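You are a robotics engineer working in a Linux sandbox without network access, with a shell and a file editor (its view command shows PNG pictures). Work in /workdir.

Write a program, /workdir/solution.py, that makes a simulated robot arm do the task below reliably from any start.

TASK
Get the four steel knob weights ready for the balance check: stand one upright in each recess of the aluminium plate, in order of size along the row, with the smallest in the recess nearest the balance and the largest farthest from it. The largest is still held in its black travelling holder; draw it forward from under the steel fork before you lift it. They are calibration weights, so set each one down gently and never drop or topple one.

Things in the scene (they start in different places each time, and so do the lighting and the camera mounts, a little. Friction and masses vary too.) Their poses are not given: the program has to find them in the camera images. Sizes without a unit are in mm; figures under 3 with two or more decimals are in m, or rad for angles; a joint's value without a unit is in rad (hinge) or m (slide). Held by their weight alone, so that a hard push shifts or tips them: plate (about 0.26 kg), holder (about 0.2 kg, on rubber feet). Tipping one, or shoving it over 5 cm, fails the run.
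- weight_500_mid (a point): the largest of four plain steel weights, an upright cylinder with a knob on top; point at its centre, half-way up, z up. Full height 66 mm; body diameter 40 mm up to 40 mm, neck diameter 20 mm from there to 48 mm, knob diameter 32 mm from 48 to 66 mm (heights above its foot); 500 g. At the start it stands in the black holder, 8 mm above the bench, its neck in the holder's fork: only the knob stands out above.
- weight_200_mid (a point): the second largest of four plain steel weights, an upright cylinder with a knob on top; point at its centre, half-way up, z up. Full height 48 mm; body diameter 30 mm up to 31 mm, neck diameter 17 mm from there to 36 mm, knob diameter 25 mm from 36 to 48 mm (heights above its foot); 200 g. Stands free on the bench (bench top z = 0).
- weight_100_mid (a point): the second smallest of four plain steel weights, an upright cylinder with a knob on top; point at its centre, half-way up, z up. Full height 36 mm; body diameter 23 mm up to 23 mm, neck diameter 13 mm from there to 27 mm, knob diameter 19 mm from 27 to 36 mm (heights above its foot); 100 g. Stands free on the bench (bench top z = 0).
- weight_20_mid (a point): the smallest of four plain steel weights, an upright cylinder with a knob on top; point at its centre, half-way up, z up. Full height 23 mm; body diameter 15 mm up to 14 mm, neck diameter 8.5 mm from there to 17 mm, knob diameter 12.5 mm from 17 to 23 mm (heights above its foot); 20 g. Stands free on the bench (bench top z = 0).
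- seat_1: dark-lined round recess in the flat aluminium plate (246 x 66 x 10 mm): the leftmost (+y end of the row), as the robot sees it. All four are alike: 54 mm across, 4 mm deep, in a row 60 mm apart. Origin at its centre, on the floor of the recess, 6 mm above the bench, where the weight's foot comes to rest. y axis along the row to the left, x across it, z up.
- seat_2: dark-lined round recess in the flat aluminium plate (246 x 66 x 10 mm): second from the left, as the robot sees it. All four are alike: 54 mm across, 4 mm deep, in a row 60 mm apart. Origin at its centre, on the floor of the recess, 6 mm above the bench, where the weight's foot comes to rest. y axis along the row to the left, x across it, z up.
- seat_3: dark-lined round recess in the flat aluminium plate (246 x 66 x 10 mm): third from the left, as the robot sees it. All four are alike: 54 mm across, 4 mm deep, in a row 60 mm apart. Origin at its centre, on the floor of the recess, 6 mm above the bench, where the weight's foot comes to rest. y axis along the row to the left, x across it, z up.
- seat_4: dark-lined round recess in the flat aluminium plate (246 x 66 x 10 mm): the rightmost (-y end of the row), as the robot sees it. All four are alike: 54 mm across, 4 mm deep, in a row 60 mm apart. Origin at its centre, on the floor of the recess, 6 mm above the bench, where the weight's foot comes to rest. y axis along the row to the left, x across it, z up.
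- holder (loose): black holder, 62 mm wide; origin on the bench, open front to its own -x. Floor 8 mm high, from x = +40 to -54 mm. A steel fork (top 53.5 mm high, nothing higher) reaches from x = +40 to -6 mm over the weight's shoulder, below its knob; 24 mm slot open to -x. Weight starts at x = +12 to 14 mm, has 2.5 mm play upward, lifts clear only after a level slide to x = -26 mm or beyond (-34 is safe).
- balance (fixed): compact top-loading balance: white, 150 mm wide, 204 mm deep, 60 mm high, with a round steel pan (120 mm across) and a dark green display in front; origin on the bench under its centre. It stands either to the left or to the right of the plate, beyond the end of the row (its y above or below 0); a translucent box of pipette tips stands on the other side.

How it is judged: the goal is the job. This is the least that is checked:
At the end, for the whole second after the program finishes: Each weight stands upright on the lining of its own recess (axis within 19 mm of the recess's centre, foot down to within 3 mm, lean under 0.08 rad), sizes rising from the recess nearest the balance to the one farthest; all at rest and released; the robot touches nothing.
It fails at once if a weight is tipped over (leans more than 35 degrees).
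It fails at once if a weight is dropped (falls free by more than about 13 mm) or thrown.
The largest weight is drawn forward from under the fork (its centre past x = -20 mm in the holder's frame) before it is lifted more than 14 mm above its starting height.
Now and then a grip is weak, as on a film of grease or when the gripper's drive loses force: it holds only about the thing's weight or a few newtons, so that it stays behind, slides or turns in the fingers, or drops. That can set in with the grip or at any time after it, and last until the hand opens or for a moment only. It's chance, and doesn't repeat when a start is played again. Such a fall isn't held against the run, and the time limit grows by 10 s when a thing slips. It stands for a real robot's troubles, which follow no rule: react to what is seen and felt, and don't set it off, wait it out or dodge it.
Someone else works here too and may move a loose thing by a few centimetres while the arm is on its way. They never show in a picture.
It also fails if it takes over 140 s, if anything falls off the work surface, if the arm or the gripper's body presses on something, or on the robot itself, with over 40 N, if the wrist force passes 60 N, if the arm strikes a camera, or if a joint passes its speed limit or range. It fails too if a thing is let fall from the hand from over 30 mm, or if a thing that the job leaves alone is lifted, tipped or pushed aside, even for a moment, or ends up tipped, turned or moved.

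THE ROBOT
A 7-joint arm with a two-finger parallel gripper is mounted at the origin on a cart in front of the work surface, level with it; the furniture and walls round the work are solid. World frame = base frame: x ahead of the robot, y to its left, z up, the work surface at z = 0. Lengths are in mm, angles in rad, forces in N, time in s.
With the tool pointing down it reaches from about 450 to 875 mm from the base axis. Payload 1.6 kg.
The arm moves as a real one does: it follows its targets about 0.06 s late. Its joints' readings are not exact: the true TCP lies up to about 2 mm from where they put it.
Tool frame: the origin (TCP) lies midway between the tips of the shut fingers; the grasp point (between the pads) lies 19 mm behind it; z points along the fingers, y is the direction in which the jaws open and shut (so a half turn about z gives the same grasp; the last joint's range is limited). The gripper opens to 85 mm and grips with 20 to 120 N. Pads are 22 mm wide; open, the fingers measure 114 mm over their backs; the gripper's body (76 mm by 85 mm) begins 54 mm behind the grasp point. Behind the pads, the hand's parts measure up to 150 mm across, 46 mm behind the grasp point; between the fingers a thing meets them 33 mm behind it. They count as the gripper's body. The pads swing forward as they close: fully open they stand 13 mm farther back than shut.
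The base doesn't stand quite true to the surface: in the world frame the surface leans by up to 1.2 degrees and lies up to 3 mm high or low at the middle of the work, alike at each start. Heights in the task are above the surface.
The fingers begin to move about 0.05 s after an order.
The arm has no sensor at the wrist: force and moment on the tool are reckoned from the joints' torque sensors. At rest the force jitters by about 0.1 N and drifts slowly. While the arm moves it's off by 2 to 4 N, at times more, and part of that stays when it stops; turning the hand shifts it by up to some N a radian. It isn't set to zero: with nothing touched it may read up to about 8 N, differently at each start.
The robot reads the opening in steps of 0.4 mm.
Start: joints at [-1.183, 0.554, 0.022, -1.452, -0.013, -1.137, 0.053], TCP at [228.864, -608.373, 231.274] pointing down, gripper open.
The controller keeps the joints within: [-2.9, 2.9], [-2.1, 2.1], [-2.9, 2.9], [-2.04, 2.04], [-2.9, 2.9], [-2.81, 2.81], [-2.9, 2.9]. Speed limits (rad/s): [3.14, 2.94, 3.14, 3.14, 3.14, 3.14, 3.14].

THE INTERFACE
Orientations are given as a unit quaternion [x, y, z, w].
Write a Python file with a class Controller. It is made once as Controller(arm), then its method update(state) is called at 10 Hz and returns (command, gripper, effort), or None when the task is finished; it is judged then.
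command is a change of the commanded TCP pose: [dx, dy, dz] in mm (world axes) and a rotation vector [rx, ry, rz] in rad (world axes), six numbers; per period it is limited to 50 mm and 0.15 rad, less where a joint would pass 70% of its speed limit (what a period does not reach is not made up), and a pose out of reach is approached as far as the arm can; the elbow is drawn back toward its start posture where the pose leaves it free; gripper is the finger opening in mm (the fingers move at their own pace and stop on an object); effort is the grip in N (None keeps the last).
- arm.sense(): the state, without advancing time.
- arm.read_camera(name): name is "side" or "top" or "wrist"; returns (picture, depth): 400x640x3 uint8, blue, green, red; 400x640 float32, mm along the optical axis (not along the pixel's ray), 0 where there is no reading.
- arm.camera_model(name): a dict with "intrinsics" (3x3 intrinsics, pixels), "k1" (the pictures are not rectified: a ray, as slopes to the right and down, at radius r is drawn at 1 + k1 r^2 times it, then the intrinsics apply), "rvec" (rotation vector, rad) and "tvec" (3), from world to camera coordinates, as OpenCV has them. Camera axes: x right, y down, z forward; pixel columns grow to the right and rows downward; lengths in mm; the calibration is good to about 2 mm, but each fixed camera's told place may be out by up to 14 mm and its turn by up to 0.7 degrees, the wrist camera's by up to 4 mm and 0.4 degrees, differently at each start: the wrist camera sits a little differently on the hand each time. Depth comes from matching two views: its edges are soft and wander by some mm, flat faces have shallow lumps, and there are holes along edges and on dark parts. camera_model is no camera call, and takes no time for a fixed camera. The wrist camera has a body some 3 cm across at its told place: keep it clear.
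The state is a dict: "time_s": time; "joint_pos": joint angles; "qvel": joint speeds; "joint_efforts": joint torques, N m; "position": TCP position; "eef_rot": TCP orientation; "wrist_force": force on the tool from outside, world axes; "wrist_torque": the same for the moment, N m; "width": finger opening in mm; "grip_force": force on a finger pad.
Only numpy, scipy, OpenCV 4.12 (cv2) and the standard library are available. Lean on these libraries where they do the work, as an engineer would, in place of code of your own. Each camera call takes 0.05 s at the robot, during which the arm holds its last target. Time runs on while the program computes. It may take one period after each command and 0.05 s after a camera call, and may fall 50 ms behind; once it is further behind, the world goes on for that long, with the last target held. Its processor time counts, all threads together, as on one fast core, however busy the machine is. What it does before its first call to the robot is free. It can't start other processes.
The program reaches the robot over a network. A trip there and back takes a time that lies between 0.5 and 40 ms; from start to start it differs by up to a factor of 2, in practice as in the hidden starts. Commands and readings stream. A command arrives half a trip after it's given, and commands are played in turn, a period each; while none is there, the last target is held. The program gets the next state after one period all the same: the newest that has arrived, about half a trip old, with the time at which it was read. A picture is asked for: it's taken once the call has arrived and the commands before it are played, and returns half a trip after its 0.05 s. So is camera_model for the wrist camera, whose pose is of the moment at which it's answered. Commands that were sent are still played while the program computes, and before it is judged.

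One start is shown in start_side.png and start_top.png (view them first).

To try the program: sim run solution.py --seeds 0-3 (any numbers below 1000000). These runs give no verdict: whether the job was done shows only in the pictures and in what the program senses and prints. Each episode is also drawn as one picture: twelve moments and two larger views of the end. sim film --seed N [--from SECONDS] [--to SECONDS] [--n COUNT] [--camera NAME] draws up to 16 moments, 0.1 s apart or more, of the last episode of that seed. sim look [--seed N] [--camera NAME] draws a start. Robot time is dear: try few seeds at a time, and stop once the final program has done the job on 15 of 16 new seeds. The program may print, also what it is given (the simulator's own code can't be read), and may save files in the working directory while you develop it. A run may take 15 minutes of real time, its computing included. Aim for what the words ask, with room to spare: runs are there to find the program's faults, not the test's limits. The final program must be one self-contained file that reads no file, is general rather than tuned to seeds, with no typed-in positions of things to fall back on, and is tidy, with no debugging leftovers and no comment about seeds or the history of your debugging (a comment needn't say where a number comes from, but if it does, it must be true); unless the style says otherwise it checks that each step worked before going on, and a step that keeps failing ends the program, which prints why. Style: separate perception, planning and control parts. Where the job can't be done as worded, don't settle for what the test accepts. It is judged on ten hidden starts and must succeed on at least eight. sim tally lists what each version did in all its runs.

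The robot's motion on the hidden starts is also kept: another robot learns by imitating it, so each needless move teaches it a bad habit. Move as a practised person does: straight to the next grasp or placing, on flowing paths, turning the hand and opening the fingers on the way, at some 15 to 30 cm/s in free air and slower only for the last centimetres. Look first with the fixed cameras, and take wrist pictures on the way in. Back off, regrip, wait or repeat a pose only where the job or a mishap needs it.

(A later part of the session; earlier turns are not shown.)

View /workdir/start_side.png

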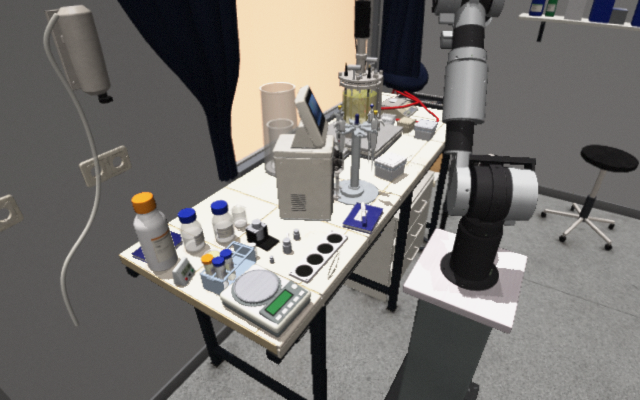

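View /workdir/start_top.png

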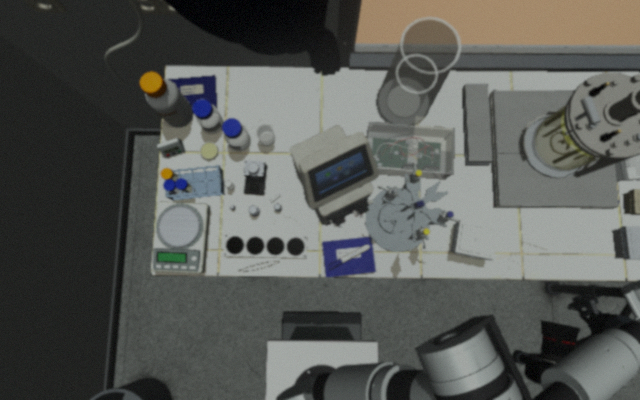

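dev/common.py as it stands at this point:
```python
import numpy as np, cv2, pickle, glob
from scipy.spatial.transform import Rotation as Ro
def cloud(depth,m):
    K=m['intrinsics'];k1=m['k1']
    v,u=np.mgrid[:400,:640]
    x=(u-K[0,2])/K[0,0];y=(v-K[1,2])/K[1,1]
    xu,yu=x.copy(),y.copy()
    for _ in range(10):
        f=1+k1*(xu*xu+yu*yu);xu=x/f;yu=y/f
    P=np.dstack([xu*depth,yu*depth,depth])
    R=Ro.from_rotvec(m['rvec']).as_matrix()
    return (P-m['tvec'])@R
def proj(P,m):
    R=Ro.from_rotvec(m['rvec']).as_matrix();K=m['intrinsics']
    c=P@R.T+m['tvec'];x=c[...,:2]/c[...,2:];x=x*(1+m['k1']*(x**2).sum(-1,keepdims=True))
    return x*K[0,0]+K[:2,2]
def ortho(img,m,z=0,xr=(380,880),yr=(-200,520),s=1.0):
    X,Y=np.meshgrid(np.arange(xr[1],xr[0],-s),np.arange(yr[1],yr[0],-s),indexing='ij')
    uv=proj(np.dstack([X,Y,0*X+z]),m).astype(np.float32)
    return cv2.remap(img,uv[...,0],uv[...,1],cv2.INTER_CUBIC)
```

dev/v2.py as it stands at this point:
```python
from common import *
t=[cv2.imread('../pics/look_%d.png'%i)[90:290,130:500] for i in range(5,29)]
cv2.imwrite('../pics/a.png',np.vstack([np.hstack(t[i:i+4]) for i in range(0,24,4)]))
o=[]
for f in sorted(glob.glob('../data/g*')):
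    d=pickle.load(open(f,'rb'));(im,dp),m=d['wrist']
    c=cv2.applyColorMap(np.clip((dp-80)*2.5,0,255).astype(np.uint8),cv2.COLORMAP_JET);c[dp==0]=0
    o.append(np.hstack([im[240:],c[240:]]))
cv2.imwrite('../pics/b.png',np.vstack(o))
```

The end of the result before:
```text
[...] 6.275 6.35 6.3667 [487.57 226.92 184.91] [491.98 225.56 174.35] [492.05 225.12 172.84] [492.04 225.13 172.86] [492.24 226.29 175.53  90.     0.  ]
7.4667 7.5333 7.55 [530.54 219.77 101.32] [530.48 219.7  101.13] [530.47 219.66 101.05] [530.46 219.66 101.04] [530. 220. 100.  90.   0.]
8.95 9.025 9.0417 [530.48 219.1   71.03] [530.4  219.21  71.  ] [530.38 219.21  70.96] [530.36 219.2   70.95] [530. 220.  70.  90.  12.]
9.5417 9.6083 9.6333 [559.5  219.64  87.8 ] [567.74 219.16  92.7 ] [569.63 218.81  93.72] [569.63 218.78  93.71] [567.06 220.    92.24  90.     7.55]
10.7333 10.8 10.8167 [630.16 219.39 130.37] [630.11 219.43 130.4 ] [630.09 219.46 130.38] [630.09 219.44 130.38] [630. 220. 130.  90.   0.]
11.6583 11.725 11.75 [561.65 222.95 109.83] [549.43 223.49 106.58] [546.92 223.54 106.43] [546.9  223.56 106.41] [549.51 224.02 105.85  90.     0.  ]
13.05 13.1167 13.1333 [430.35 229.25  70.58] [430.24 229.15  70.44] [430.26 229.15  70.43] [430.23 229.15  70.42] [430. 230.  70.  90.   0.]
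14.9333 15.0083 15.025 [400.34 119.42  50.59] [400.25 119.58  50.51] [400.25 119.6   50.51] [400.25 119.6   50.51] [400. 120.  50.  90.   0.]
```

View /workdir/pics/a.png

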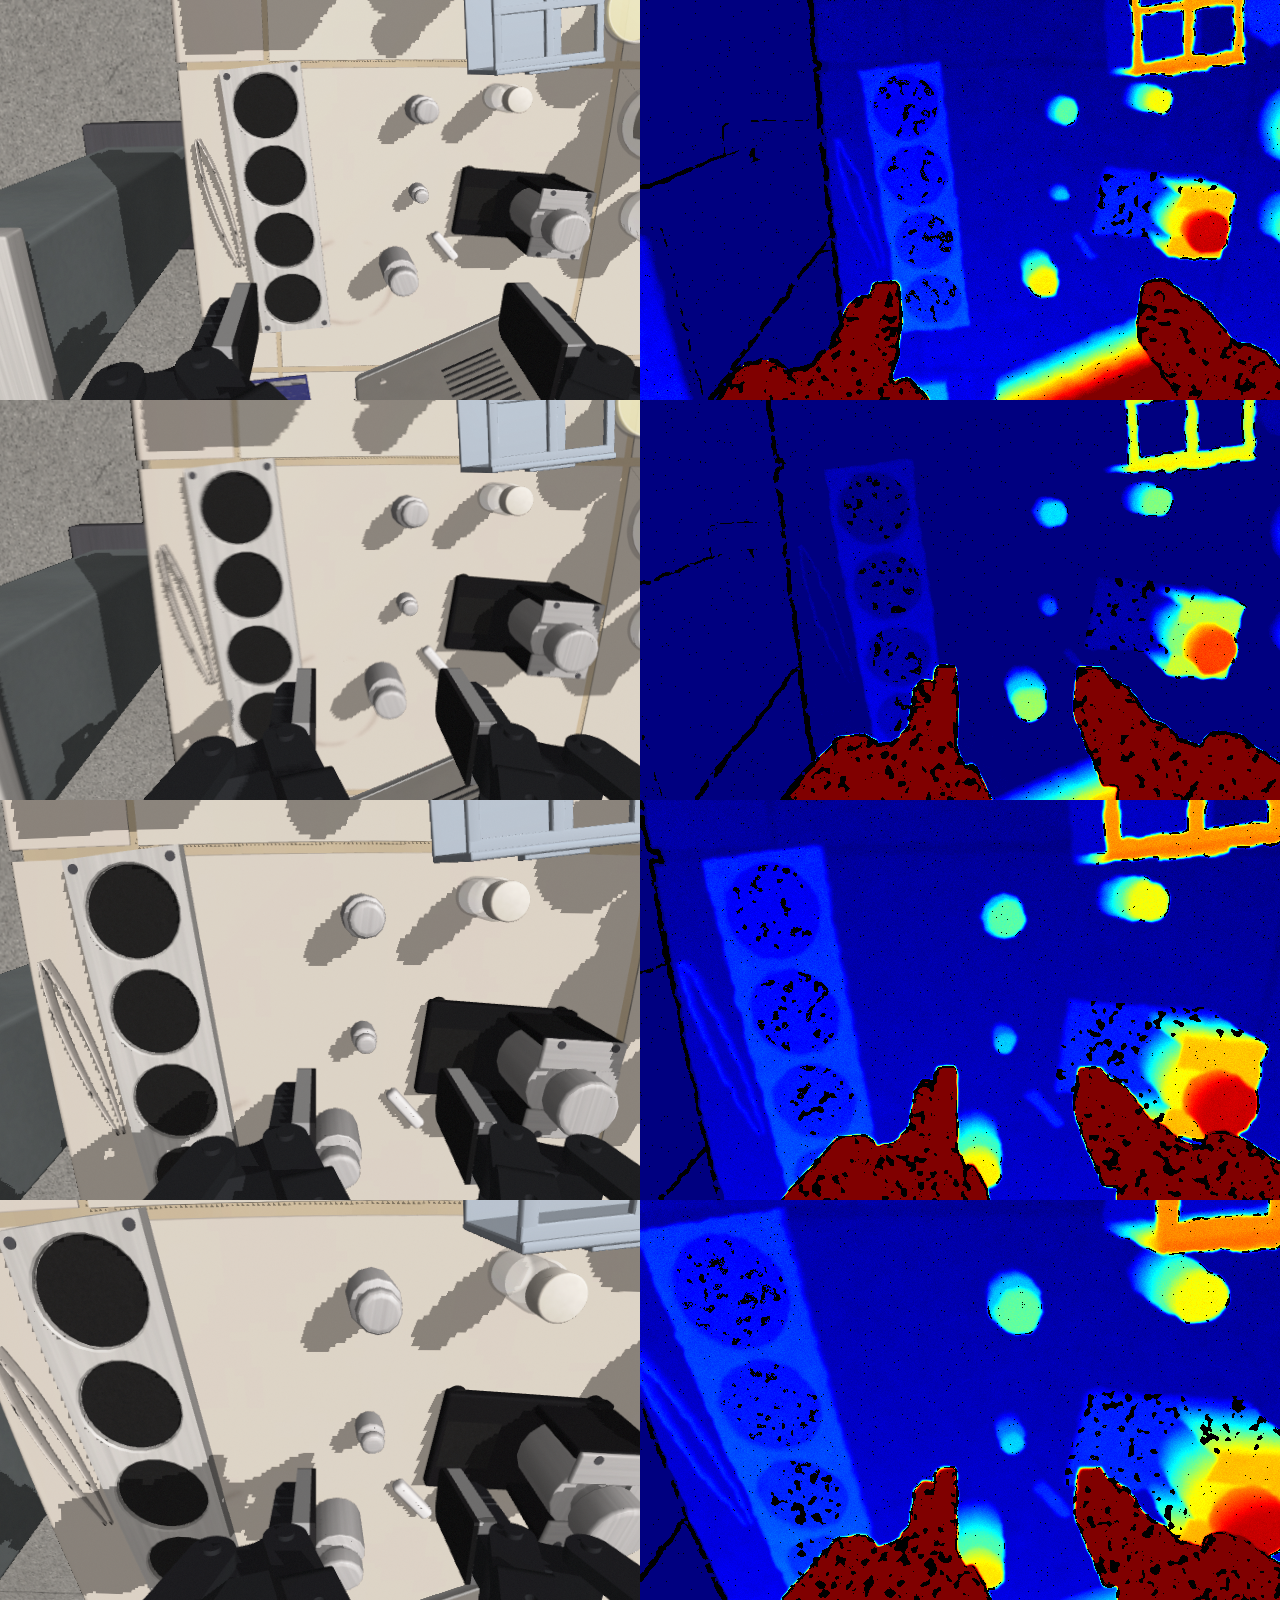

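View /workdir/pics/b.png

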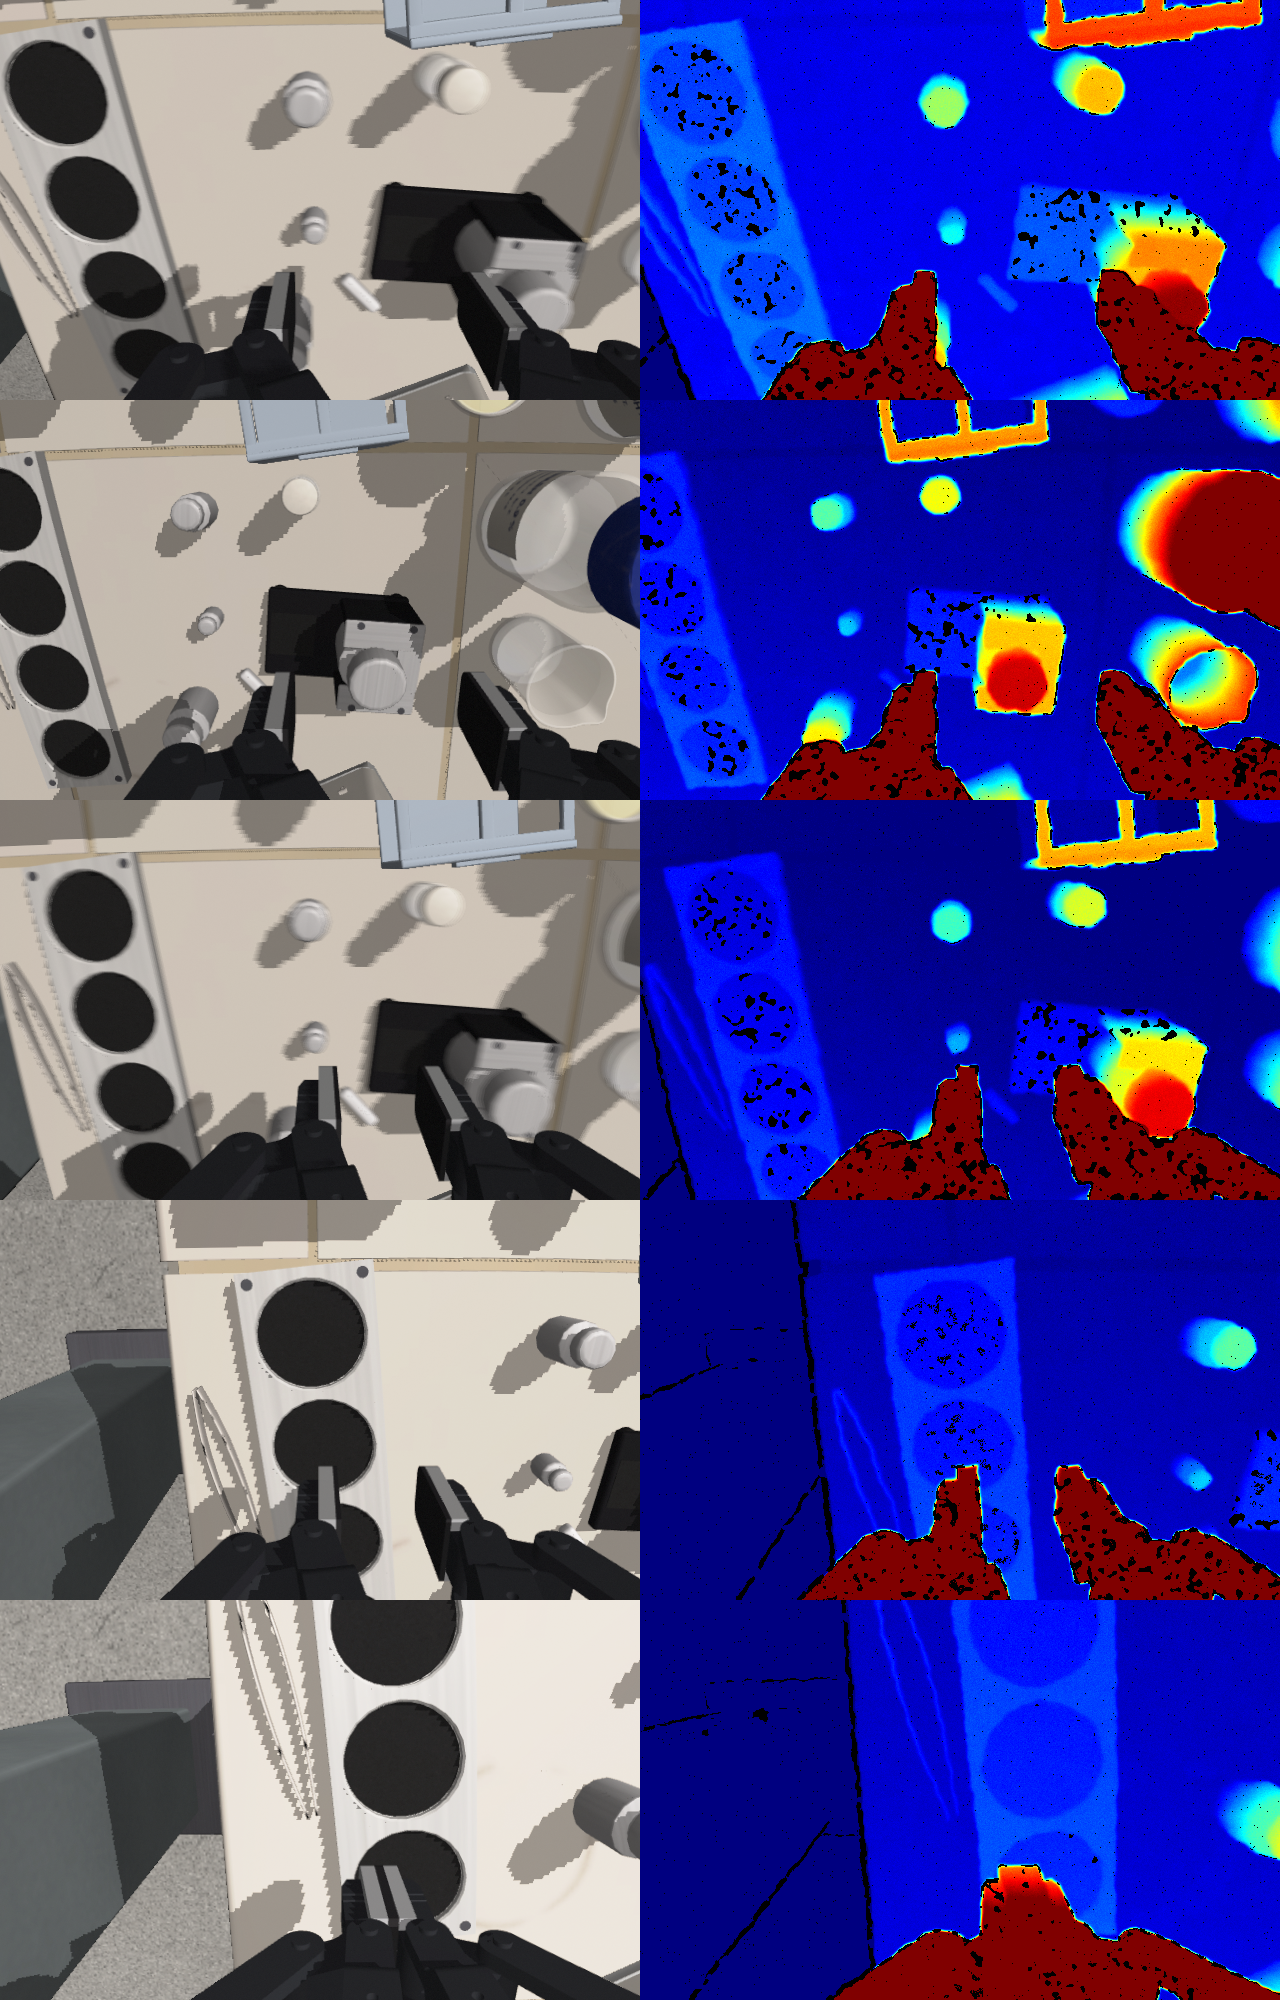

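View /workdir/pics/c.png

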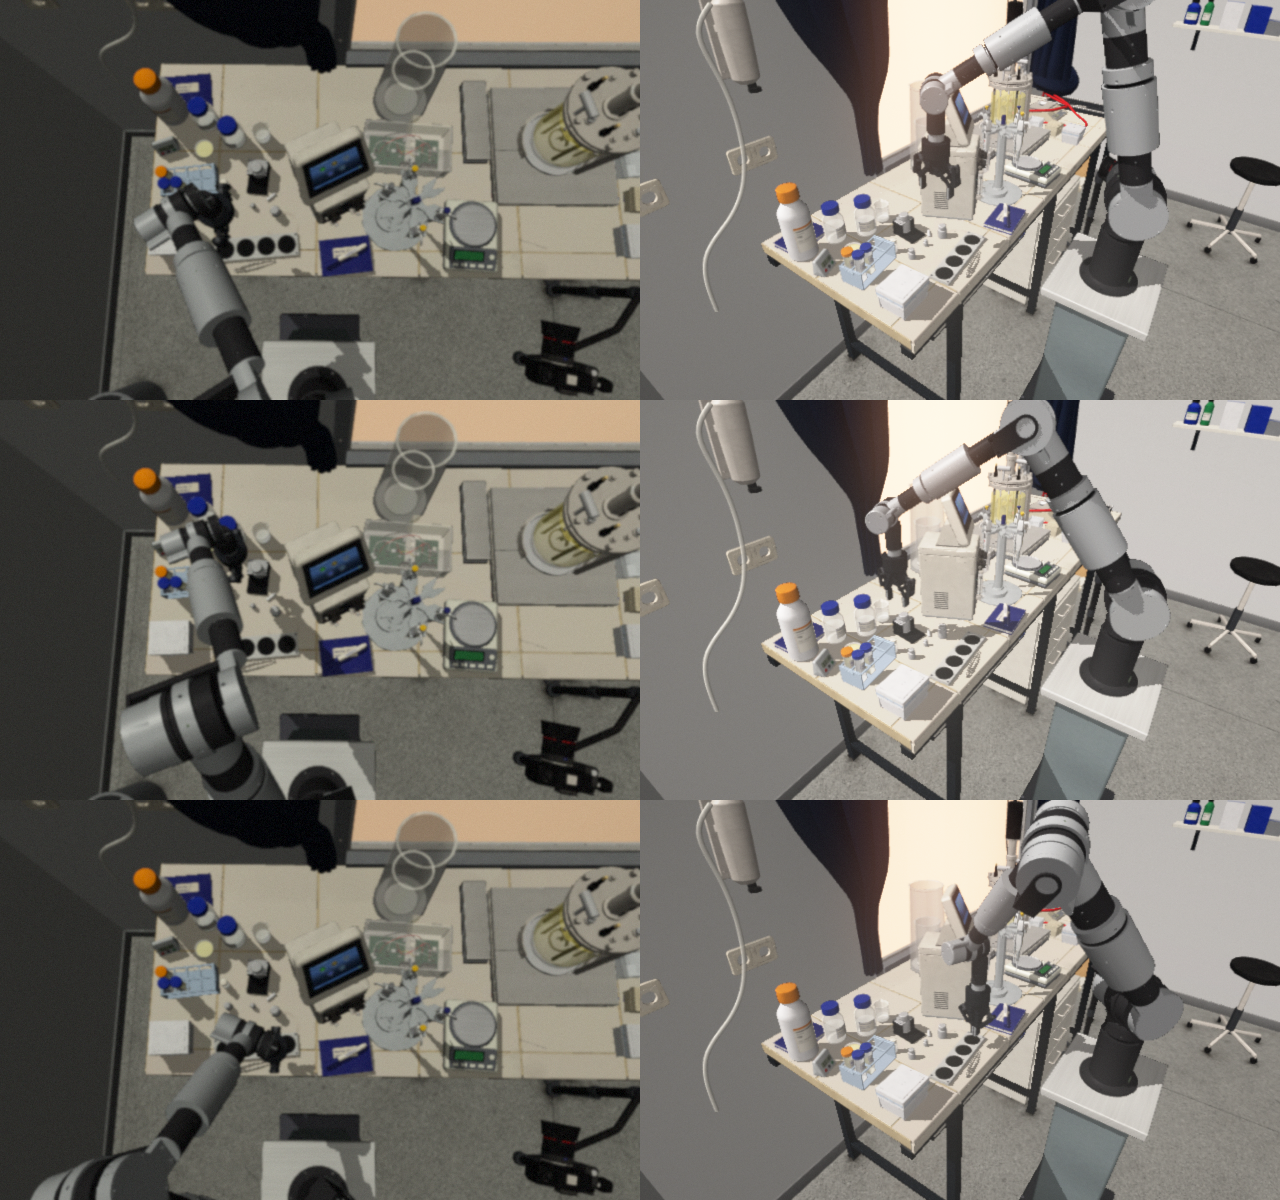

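```bash
cd /workdir/dev; cat > fk.py <<'E'
from common import *
from scipy.optimize import least_squares
np.set_printoptions(precision=2,suppress=True,linewidth=200)
log,pics=pickle.load(open(glob.glob('../data/e_*')[0],'rb'))
Q=np.array([s['joint_pos'] for s,_ in log]);P=np.array([s['position'] for s,_ in log]);RR=Ro.from_quat([s['eef_rot'] for s,_ in log])
ax=np.array([[0,0,1],[0,1,0],[0,0,1],[0,-1,0],[0,0,1],[0,-1,0],[0,0,1.]])
def fk(q,p,all=False):
    off=np.array([[0,0,0],[p[0],0,p[1]],[p[2],p[3],0],[p[4],0,p[5]],[p[6],p[7],0],[p[8],0,p[9]],[p[10],p[11],0]])
    R=Ro.identity(len(q));x=np.zeros((len(q),3));xs=[]
    for i in range(7):
        x=x+R.apply(off[i]);R=R*Ro.from_rotvec(q[:,i:i+1]*ax[i]);xs.append(x)
    x=x+R.apply([0,0,p[12]])
    return (x,R,xs) if all else (x,R)
p0=np.array([0,350,0,0,0,450,0,0,0,450,0,0,300.])
r=least_squares(lambda p:np.r_[(fk(Q,p)[0]-P).ravel(),1e-4*(p-p0)],p0);p=r.x
if __name__=='__main__':
  print(p,np.abs(r.fun).max());print((fk(Q,p)[1].inv()*RR).as_rotvec()[::30])
  for n,(im,dp),m,a,b,c,cur in pics[2:]:
    if n!='wrist':continue
    W=cloud(dp,m);k=(dp>0)&(W[...,0]>470)&(W[...,0]<600)&(W[...,1]>150)&(W[...,1]<310)&(abs(W[...,2])<15)
    V=W[k];A=np.c_[V[:,:2]-[520,220],np.ones(len(V))];w=np.ones(len(V),bool)
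    if len(V)<100: continue
    for t in (8,4,2,1.5,1): co=np.linalg.lstsq(A[w],V[w,2],rcond=None)[0];w=abs(A@co-V[:,2])<t
    h=W[...,2]-((W[...,:2]-[520,220])@co[:2]+co[2])
    k=(dp>0)&(np.hypot(W[...,0]-525,W[...,1]-285)<30)&(h>33)&(h<45)
    print(co*[1000,1000,1],'%.2f'%np.std((A@co-V[:,2])[w]),W[k].mean(0),np.median(h[k]),'| a-c',a['position']-c['position'],b['position']-c['position'],b['time_s']-a['time_s'],c['time_s']-b['time_s'])
E
python3 fk.py
```

```text
[  0.   280.99  -0.    82.68   0.   511.56   0.   -64.4   -0.   417.25   0.   -45.9  308.53] 0.00826799991405919
[[-0.    0.    3.14]
 [-0.   -0.    3.14]
 [-0.   -0.    3.14]
 [ 0.   -0.    3.14]
 [-0.   -0.    3.14]]
[ -3.26 -23.31  -5.91] 0.52 [534.9  270.25  28.66] 35.8954813731948 | a-c [-0.02  0.11  0.19] [-0.05  0.06  0.05] 0.06669999999999998 0.025000000000000355
[ 45.79   6.43 -13.  ] 0.56 [534.58 264.62  21.11] 33.14950173410956 | a-c [-4.48  1.8  12.06] [-0.07  0.44  1.51] 0.07499999999999929 0.01670000000000016
[ -4.3  -22.91  -5.97] 0.50 [535.16 270.34  28.71] 36.028471844261105 | a-c [0.07 0.11 0.27] [0.01 0.03 0.08] 0.06659999999999933 0.01670000000000016
[ -7.41 -22.87  -5.07] 0.49 [534.81 270.76  29.56] 36.037899307325794 | a-c [ 0.09 -0.11  0.07] [0.02 0.01 0.03] 0.07500000000000107 0.01670000000000016
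[-3.23 -8.65 -0.78] 0.50 [543.59 271.03  34.76] 36.157275622087575 | a-c [-10.13   0.83  -5.92] [-1.9   0.35 -1.02] 0.06659999999999933 0.025000000000000355
[ -4.44 -22.35  -6.12] 0.51 [536.65 269.24  28.71] 36.14454377492715 | a-c [ 0.07 -0.07 -0.01] [ 0.02 -0.04  0.02] 0.06670000000000087 0.01670000000000016
[ -6.94 -23.49  -8.32] 0.50 [523.67 270.34  26.5 ] 36.198828369820234 | a-c [14.73 -0.59  3.4 ] [ 2.51 -0.05  0.16] 0.0666999999999991 0.025000000000000355
[ -5.56 -22.5   -5.43] 0.50 [533.93 271.86  29.1 ] 35.895326626619166 | a-c [0.08 0.1  0.15] [-0.02  0.01  0.01] 0.0666999999999991 0.016600000000000392
[ -6.06 -18.68  -5.36] 0.50 [nan nan nan] nan | a-c [ 0.09 -0.18  0.08] [-0.   -0.02 -0.  ] 0.07500000000000107 0.01670000000000016
/workdir/dev/fk.py:26: RuntimeWarning: Mean of empty slice.
  print(co*[1000,1000,1],'%.2f'%np.std((A@co-V[:,2])[w]),W[k].mean(0),np.median(h[k]),'| a-c',a['position']-c['position'],b['position']-c['position'],b['time_s']-a['time_s'],c['time_s']-b['time_s'])
numpy/_core/_methods.py:136: RuntimeWarning: invalid value encountered in divide
  ret = um.true_divide(
numpy/_core/fromnumeric.py:3860: RuntimeWarning: Mean of empty slice.
  return _methods._mean(a, axis=axis, dtype=dtype,
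numpy/_core/_methods.py:144: RuntimeWarning: invalid value encountered in scalar divide
  ret = ret.dtype.type(ret / rcount)
```

```bash
cd /workdir/dev; cat > ik.py <<'E'
from fk import *
def ori(yaw,lean=0): return Ro.from_euler('z',yaw,degrees=True)*Ro.from_euler('y',lean,degrees=True)*Ro.from_euler('x',180,degrees=True)
def ik(x,R):
    def f(q):
        a,b=fk(q[None],p);return np.r_[a[0]-x,300*((b*Ro.from_euler('z',np.pi)).inv()*R).as_rotvec()[0],30*q[2]]
    return least_squares(f,[.5,.5,0,-1.9,0,-.6,-1]).x
for x in ([400,100,14],[420,115,14],[405,170,14],[405,290,14],[420,115,60]):
  print(x)
  for lean in (0,8,12,16,20): print('  lean',lean,np.array([ik(np.array(x),ori(y,lean))[3] for y in (90,70,50,30,10)]))
for x in ([390,-150,370],[360,-150,370],[380,0,300],[360,0,370],[330,-200,250],[400,80,300]): print(x,ik(np.array(x),ori(0,0)))
o=[]
for f in sorted(glob.glob('../data/g*'))[:3]:
    im=pickle.load(open(f,'rb'))['wrist'][0][0]
    im=(255*(im/255.)**.5).astype(np.uint8)
    o.append(cv2.resize(np.hstack([im[270:400,170:280],im[270:400,480:620]]),None,fx=4,fy=4,interpolation=cv2.INTER_CUBIC))
cv2.imwrite('../pics/a.png',np.vstack(o))
E
python3 ik.py
```

View /workdir/pics/a.png

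```text
[400, 100, 14]
  lean 0 [-2.24 -2.24 -2.24 -2.24 -2.24]
  lean 8 [-2.25 -2.2  -2.17 -2.14 -2.13]
  lean 12 [-2.24 -2.18 -2.13 -2.09 -2.08]
  lean 16 [-2.23 -2.15 -2.08 -2.04 -2.02]
  lean 20 [-2.21 -2.12 -2.04 -1.99 -1.97]
[420, 115, 14]
  lean 0 [-2.18 -2.18 -2.18 -2.18 -2.18]
  lean 8 [-2.18 -2.14 -2.11 -2.08 -2.07]
  lean 12 [-2.17 -2.11 -2.06 -2.03 -2.02]
  lean 16 [-2.16 -2.08 -2.02 -1.98 -1.96]
  lean 20 [-2.15 -2.05 -1.98 -1.93 -1.91]
[405, 170, 14]
  lean 0 [-2.17 -2.17 -2.17 -2.17 -2.17]
  lean 8 [-2.16 -2.12 -2.09 -2.07 -2.06]
  lean 12 [-2.14 -2.08 -2.04 -2.01 -2.01]
  lean 16 [-2.12 -2.05 -1.99 -1.96 -1.95]
  lean 20 [-2.1  -2.01 -1.95 -1.91 -1.9 ]
[405, 290, 14]
  lean 0 [-2.02 -2.02 -2.02 -2.02 -2.02]
  lean 8 [-1.98 -1.94 -1.92 -1.91 -1.91]
  lean 12 [-1.95 -1.9  -1.86 -1.85 -1.85]
  lean 16 [-1.91 -1.85 -1.81 -1.79 -1.8 ]
  lean 20 [-1.88 -1.8  -1.75 -1.73 -1.75]
[420, 115, 60]
  lean 0 [-2.17 -2.17 -2.17 -2.17 -2.17]
  lean 8 [-2.16 -2.12 -2.09 -2.07 -2.06]
  lean 12 [-2.15 -2.09 -2.05 -2.02 -2.  ]
  lean 16 [-2.14 -2.07 -2.01 -1.97 -1.95]
  lean 20 [-2.13 -2.04 -1.96 -1.92 -1.9 ]
[390, -150, 370] [-0.3   0.03  0.   -1.82  0.   -1.29 -0.3 ]
[360, -150, 370] [-0.32 -0.02 -0.   -1.87 -0.   -1.29 -0.32]
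[380, 0, 300] [ 0.07  0.01  0.   -2.02 -0.   -1.11  0.07]
[360, 0, 370] [ 0.08 -0.08 -0.   -1.93 -0.   -1.3   0.08]
[330, -200, 250] [-0.47  0.08 -0.   -2.09 -0.   -0.98 -0.47]
[400, 80, 300] [ 0.27  0.06  0.   -1.96 -0.   -1.12  0.27]
```

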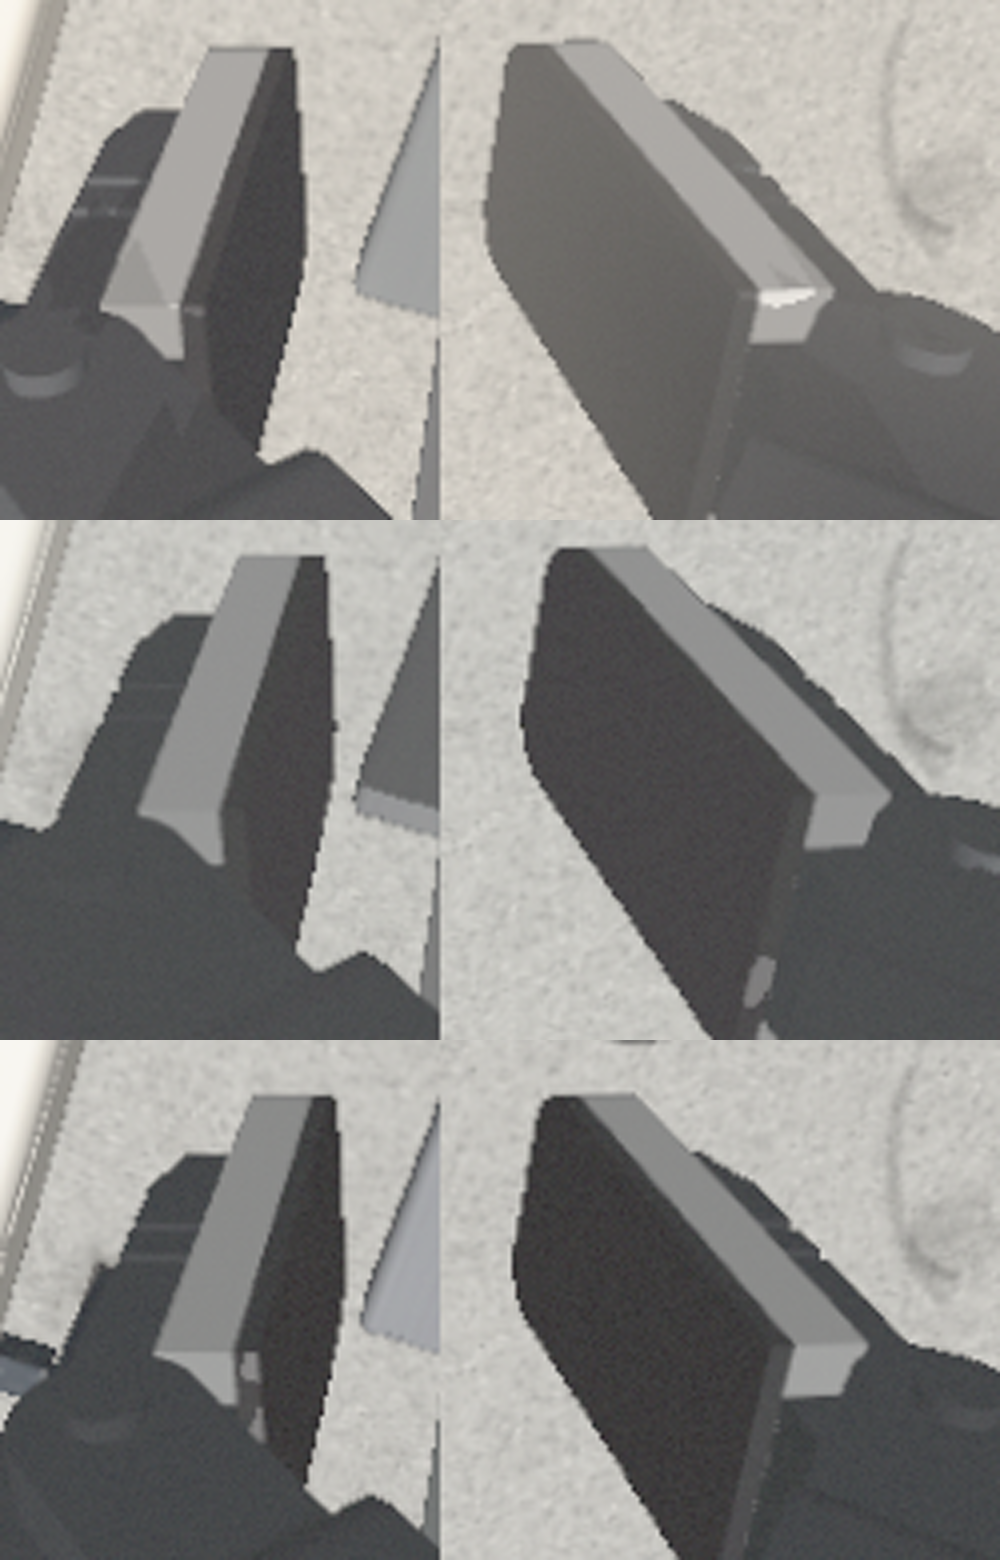

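```bash
cd /workdir/dev; cat > cal.py <<'E'
from common import *
from scipy.optimize import minimize
from scipy.ndimage import map_coordinates
np.set_printoptions(precision=2,suppress=True,linewidth=200)
def back(w): return 57*(np.cos(-.103)-np.cos(np.arcsin(w/114+np.sin(-.103))))
def model(w):
    P=[];N=[];zt=-back(w)
    for s in (-1,1):
        for x in np.linspace(-7,7,12):P.append([x,s*w/2,zt]);N.append([0,-s,0])
        for z in np.linspace(-24,-5,12):P.append([-11,s*w/2,zt+z]);N.append([0,-s,0])
        for y in np.linspace(1,6,6):P.append([11,s*(w/2+y),zt]);N.append([1,0,0])
    return np.array(P),np.array(N,float)
items=[]
for f in sorted(glob.glob('../data/g*')):
    d=pickle.load(open(f,'rb'));items.append((*d['wrist'][0],d['wrist'][1],d['state']))
log,pics=pickle.load(open(glob.glob('../data/e_*')[0],'rb'))
items+=[(*p[1],p[2],p[5]) for p in pics if p[0]=='wrist']
o=[]
for im,dp,m,st in items:
    w=min(st['width'],85);Rt=Ro.from_quat(st['eef_rot']).as_matrix()
    if w<20: continue
    L=cv2.GaussianBlur(np.log(im.mean(2)+10).astype(np.float32),(0,0),.7)
    P,N=model(w)
    def sc(t,each=False):
        a=proj((P+t+.3*N)@Rt.T+st['position'],m);b=proj((P+t-.3*N)@Rt.T+st['position'],m)
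        e=map_coordinates(L,a.T[::-1],order=1)-map_coordinates(L,b.T[::-1],order=1)
        return e if each else -e.mean()
    G=np.stack(np.meshgrid(*[np.arange(-5,5.1,1)]*3),-1).reshape(-1,3)
    t=G[np.argmin([sc(g) for g in G])];t=minimize(sc,t,method='Nelder-Mead',options=dict(initial_simplex=t+np.vstack([np.zeros(3),.5*np.eye(3)]))).x
    T=(cloud(dp,m)-st['position'])@Rt-t;zt=-back(w)
    k=(dp>0)&(abs(T[...,1]-w/2)<2.5)&(abs(T[...,0])<6)&(abs(T[...,2]-zt+15)<8)
    k2=(dp>0)&(abs(abs(T[...,1])-w/2-4)<2)&(abs(T[...,0]-11)<3)&(abs(T[...,2]-zt+20)<8)
    print(w,t,'%.2f'%sc(t),'inner y err %.2f  near x err %.2f'%(np.median(T[k][:,1])-w/2,np.median(T[k2][:,0])-11))
    v=cv2.resize((255*(im[250:]/255.)**.5).astype(np.uint8),None,fx=3,fy=3)
    for u in proj((P+t)@Rt.T+st['position'],m):cv2.circle(v,(int(u[0]*3+1),int((u[1]-250)*3+1)),1,(0,0,255),-1)
    o.append(v[:,500:1800])
cv2.imwrite('../pics/a.png',np.vstack([o[0],o[5],o[9]]))
E
python3 cal.py
cat > v5.py <<'E'
from common import *
np.set_printoptions(precision=1,suppress=True,linewidth=200)
log,pics=pickle.load(open(glob.glob('../data/e_*')[0],'rb'))
o=[]
for n,(im,dp),m,a,b,c,cur in [pics[i] for i in (2,6,7,9)]:
    W=cloud(dp,m);h=W[...,2]-((W[...,:2]-[520,220])@[-.004,-.023]-5.9)
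    row=[]
    for H,c0 in ((23,(534,212)),(36,(535,270)),(48,(520,150)),(50,(595,290)),(74,(635,210))):
        k=(dp>0)&(abs(h-H)<3)&(np.hypot(*(W[...,:2]-c0).transpose(2,0,1))<30)
        v=np.zeros((400,320,3),np.uint8)
        if k.sum():
            c=W[k].mean(0);r=np.hypot(*(W[...,:2]-c[:2]).transpose(2,0,1));k=(dp>0)&(r<40)&(h<79)
            v[np.clip(399-((h[k]+1)*5).astype(int),0,399),(r[k]*8).astype(int)]=im[k]//2+127
            cv2.putText(v,'%d %s'%(H,c),(50,20),0,.5,(0,255,0))
        for q in range(0,40,5):cv2.line(v,(q*8,390),(q*8,399),(0,0,255))
        for q in range(0,80,10):cv2.line(v,(0,394-q*5),(10,394-q*5),(0,0,255))
        row.append(v)
    o.append(np.hstack(row))
cv2.imwrite('../pics/b.png',np.vstack(o))
E
python3 v5.py
```

View /workdir/pics/a.png

View /workdir/pics/b.png

```text
85 [-0.49 -1.95 -2.26] -0.74 inner y err 0.07  near x err -0.50
85 [ 1.33  0.82 -3.19] -0.87 inner y err 0.28  near x err -0.50
85 [-2.09  1.21 -1.42] -0.98 inner y err 0.53  near x err -0.67
85 [-0.86  1.97 -2.41] -0.81 inner y err 0.70  near x err -0.97
85 [1.82 0.79 1.65] -0.69 inner y err 0.33  near x err -0.74
85 [ 3.05  1.97 -2.55] -0.72 inner y err 0.08  near x err 0.14
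85 [-2.21  1.76 -0.78] -0.83 inner y err 0.32  near x err -0.52
85 [-2.46  1.86 -0.08] -0.92 inner y err 0.04  near x err -0.32
44.856 [-2.06  1.79 -1.33] -0.90 inner y err 0.21  near x err -0.86
44.856 [-2.15  1.81 -1.1 ] -0.66 inner y err 0.10  near x err -0.79
44.856 [-2.07  1.78 -1.06] -0.70 inner y err 0.24  near x err -0.91
60.163999999999994 [-2.66  1.94  0.42] -0.65 inner y err -0.24  near x err -0.37
60.163999999999994 [-2.66  1.92  0.13] -0.90 inner y err -0.25  near x err -0.38
29.904 [-6.52  3.57  5.02] -0.59 inner y err -1.30  near x err 2.60
29.904 [-6.18  3.49  5.51] -0.61 inner y err -1.36  near x err 2.74
```

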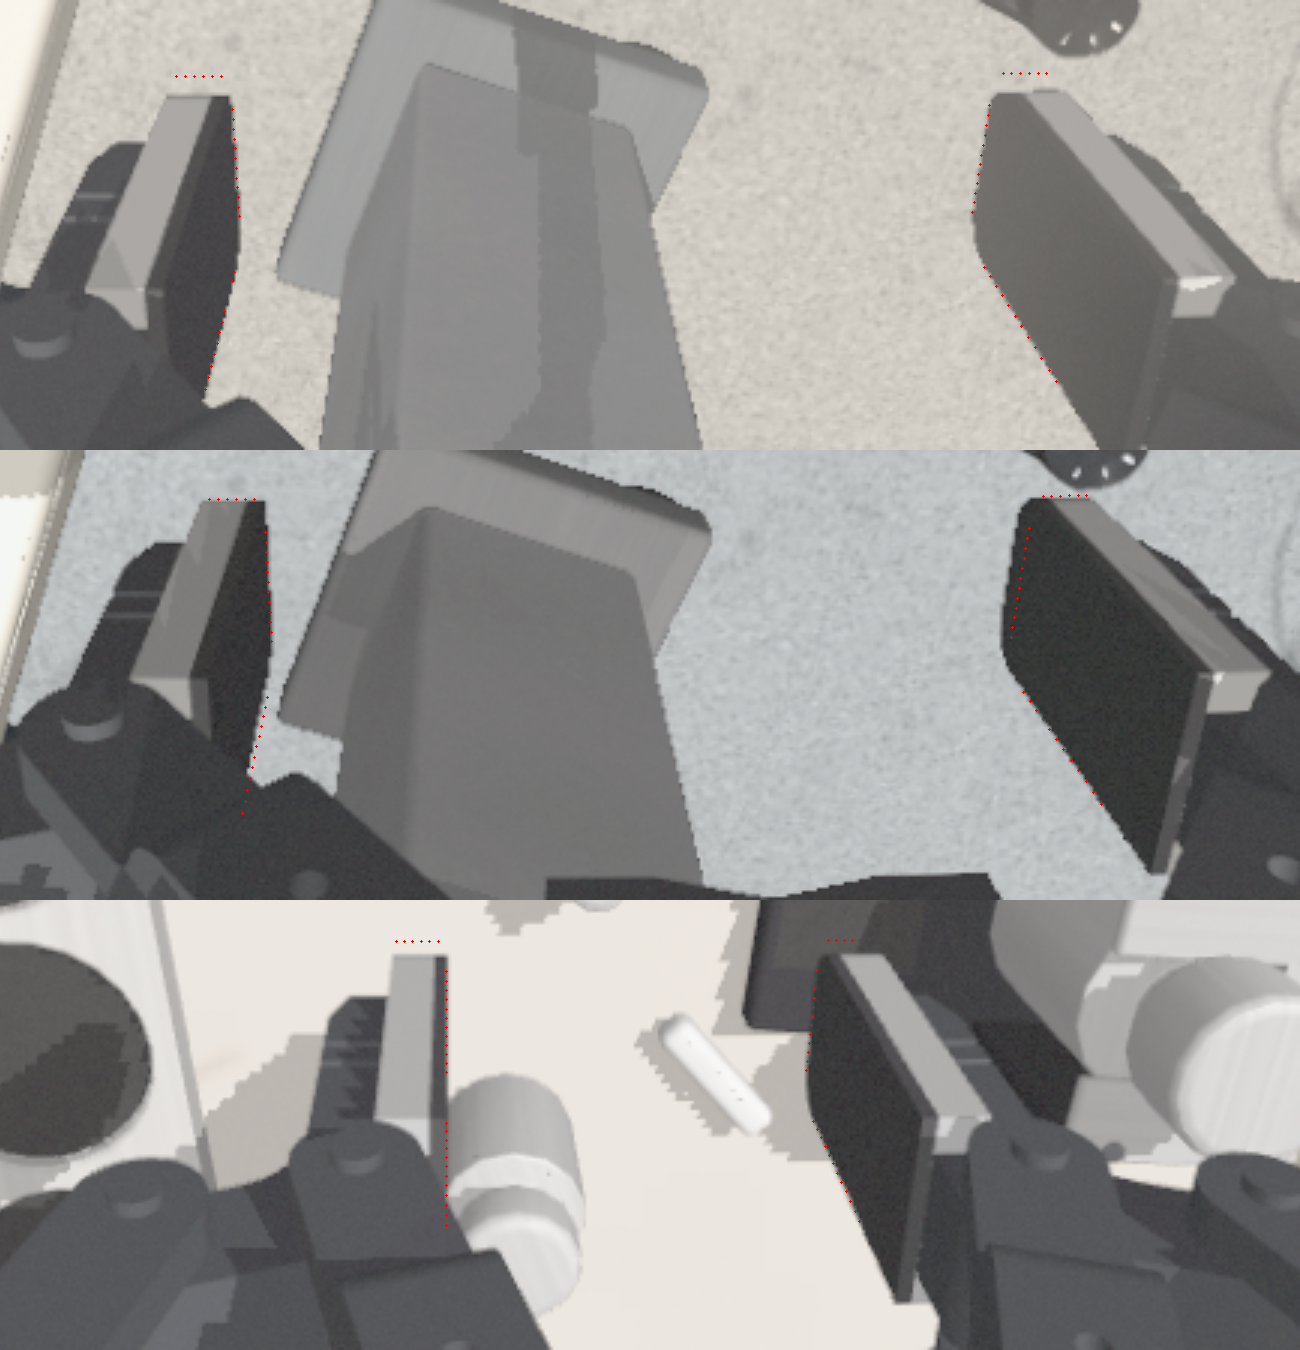

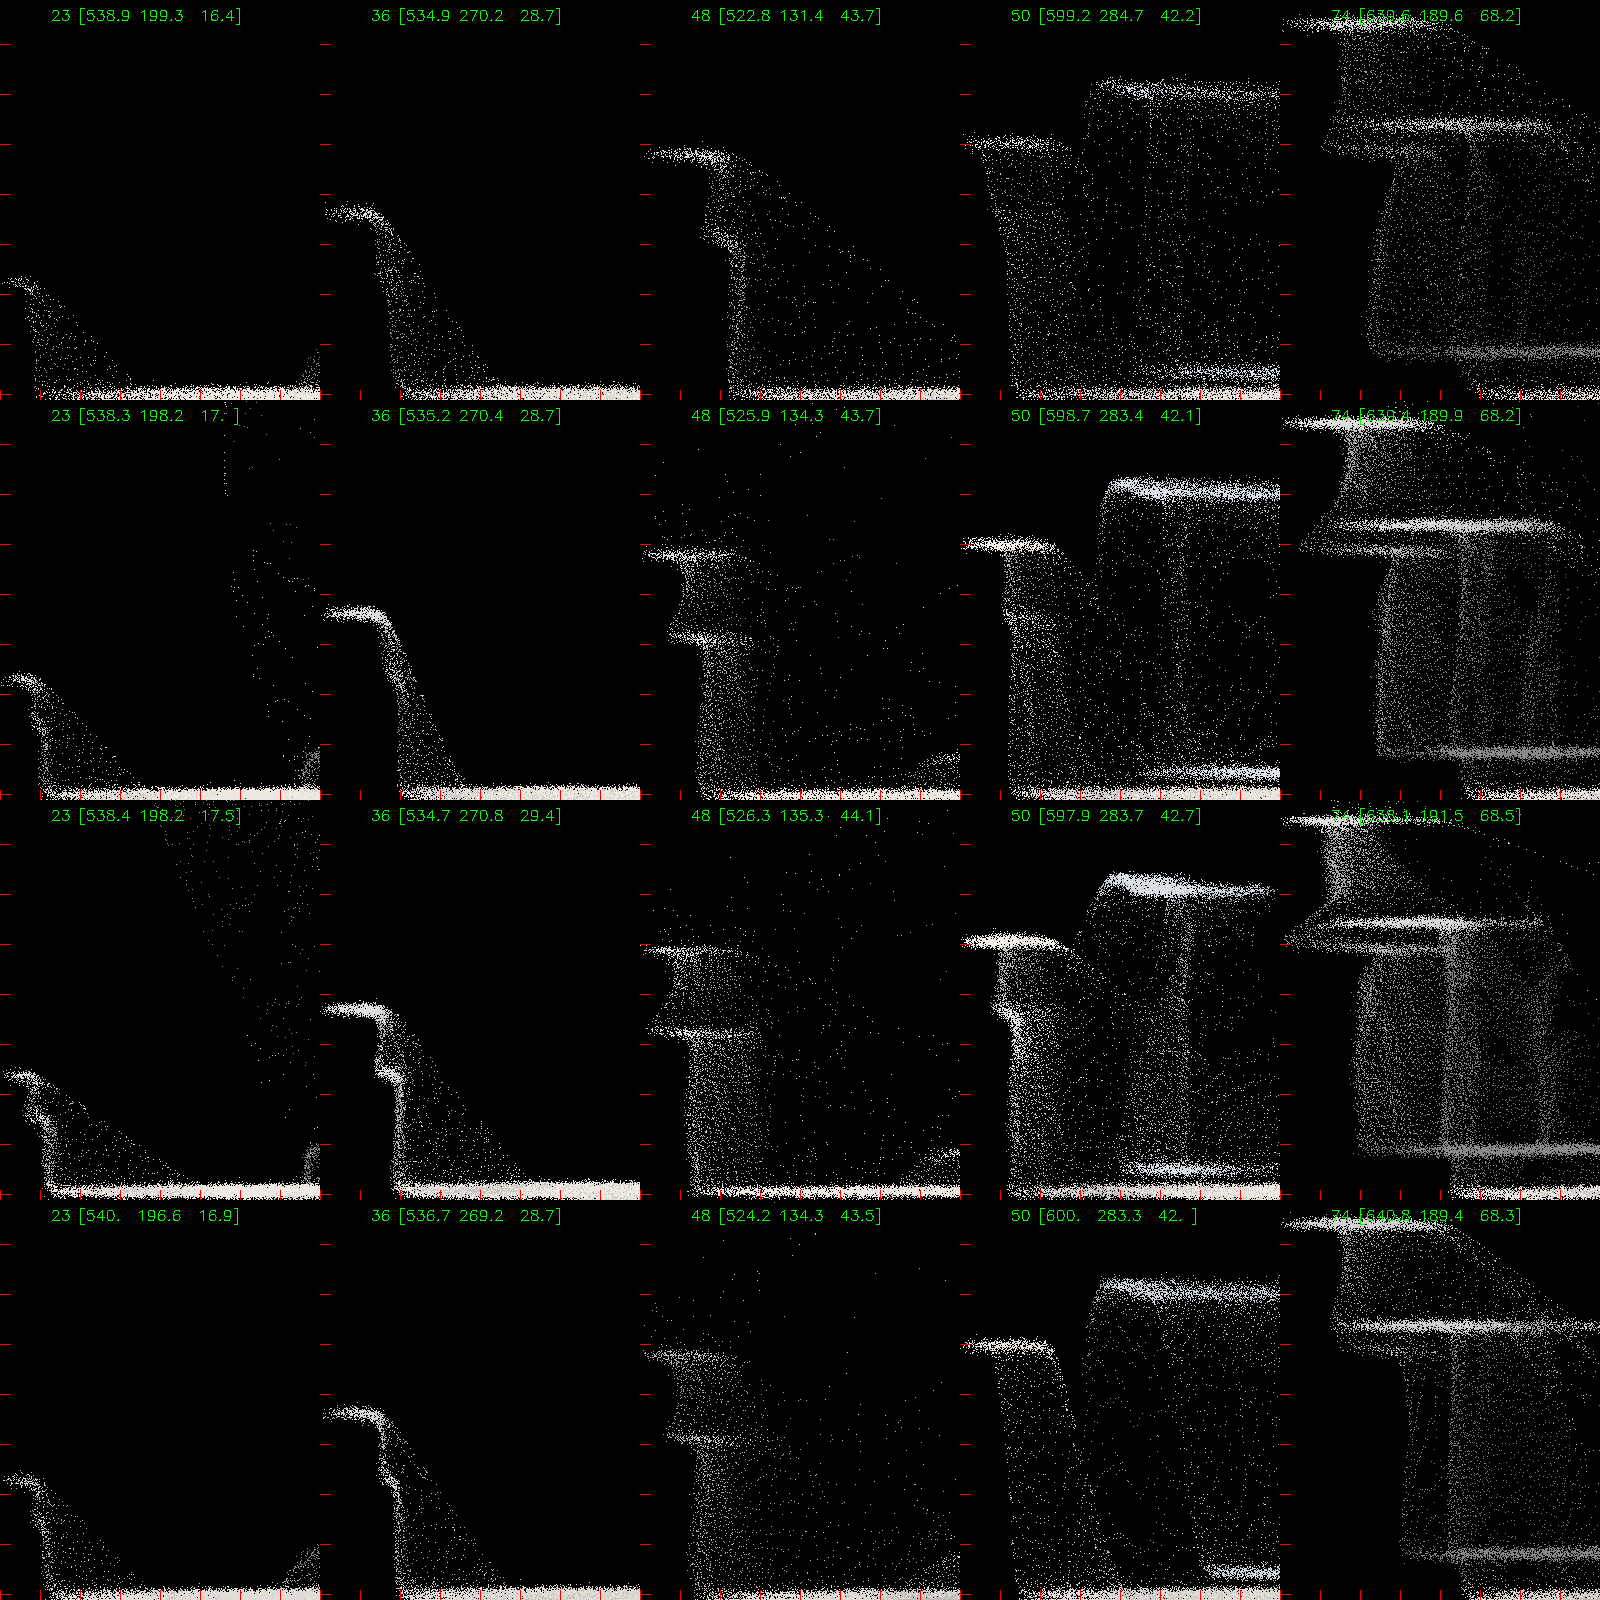

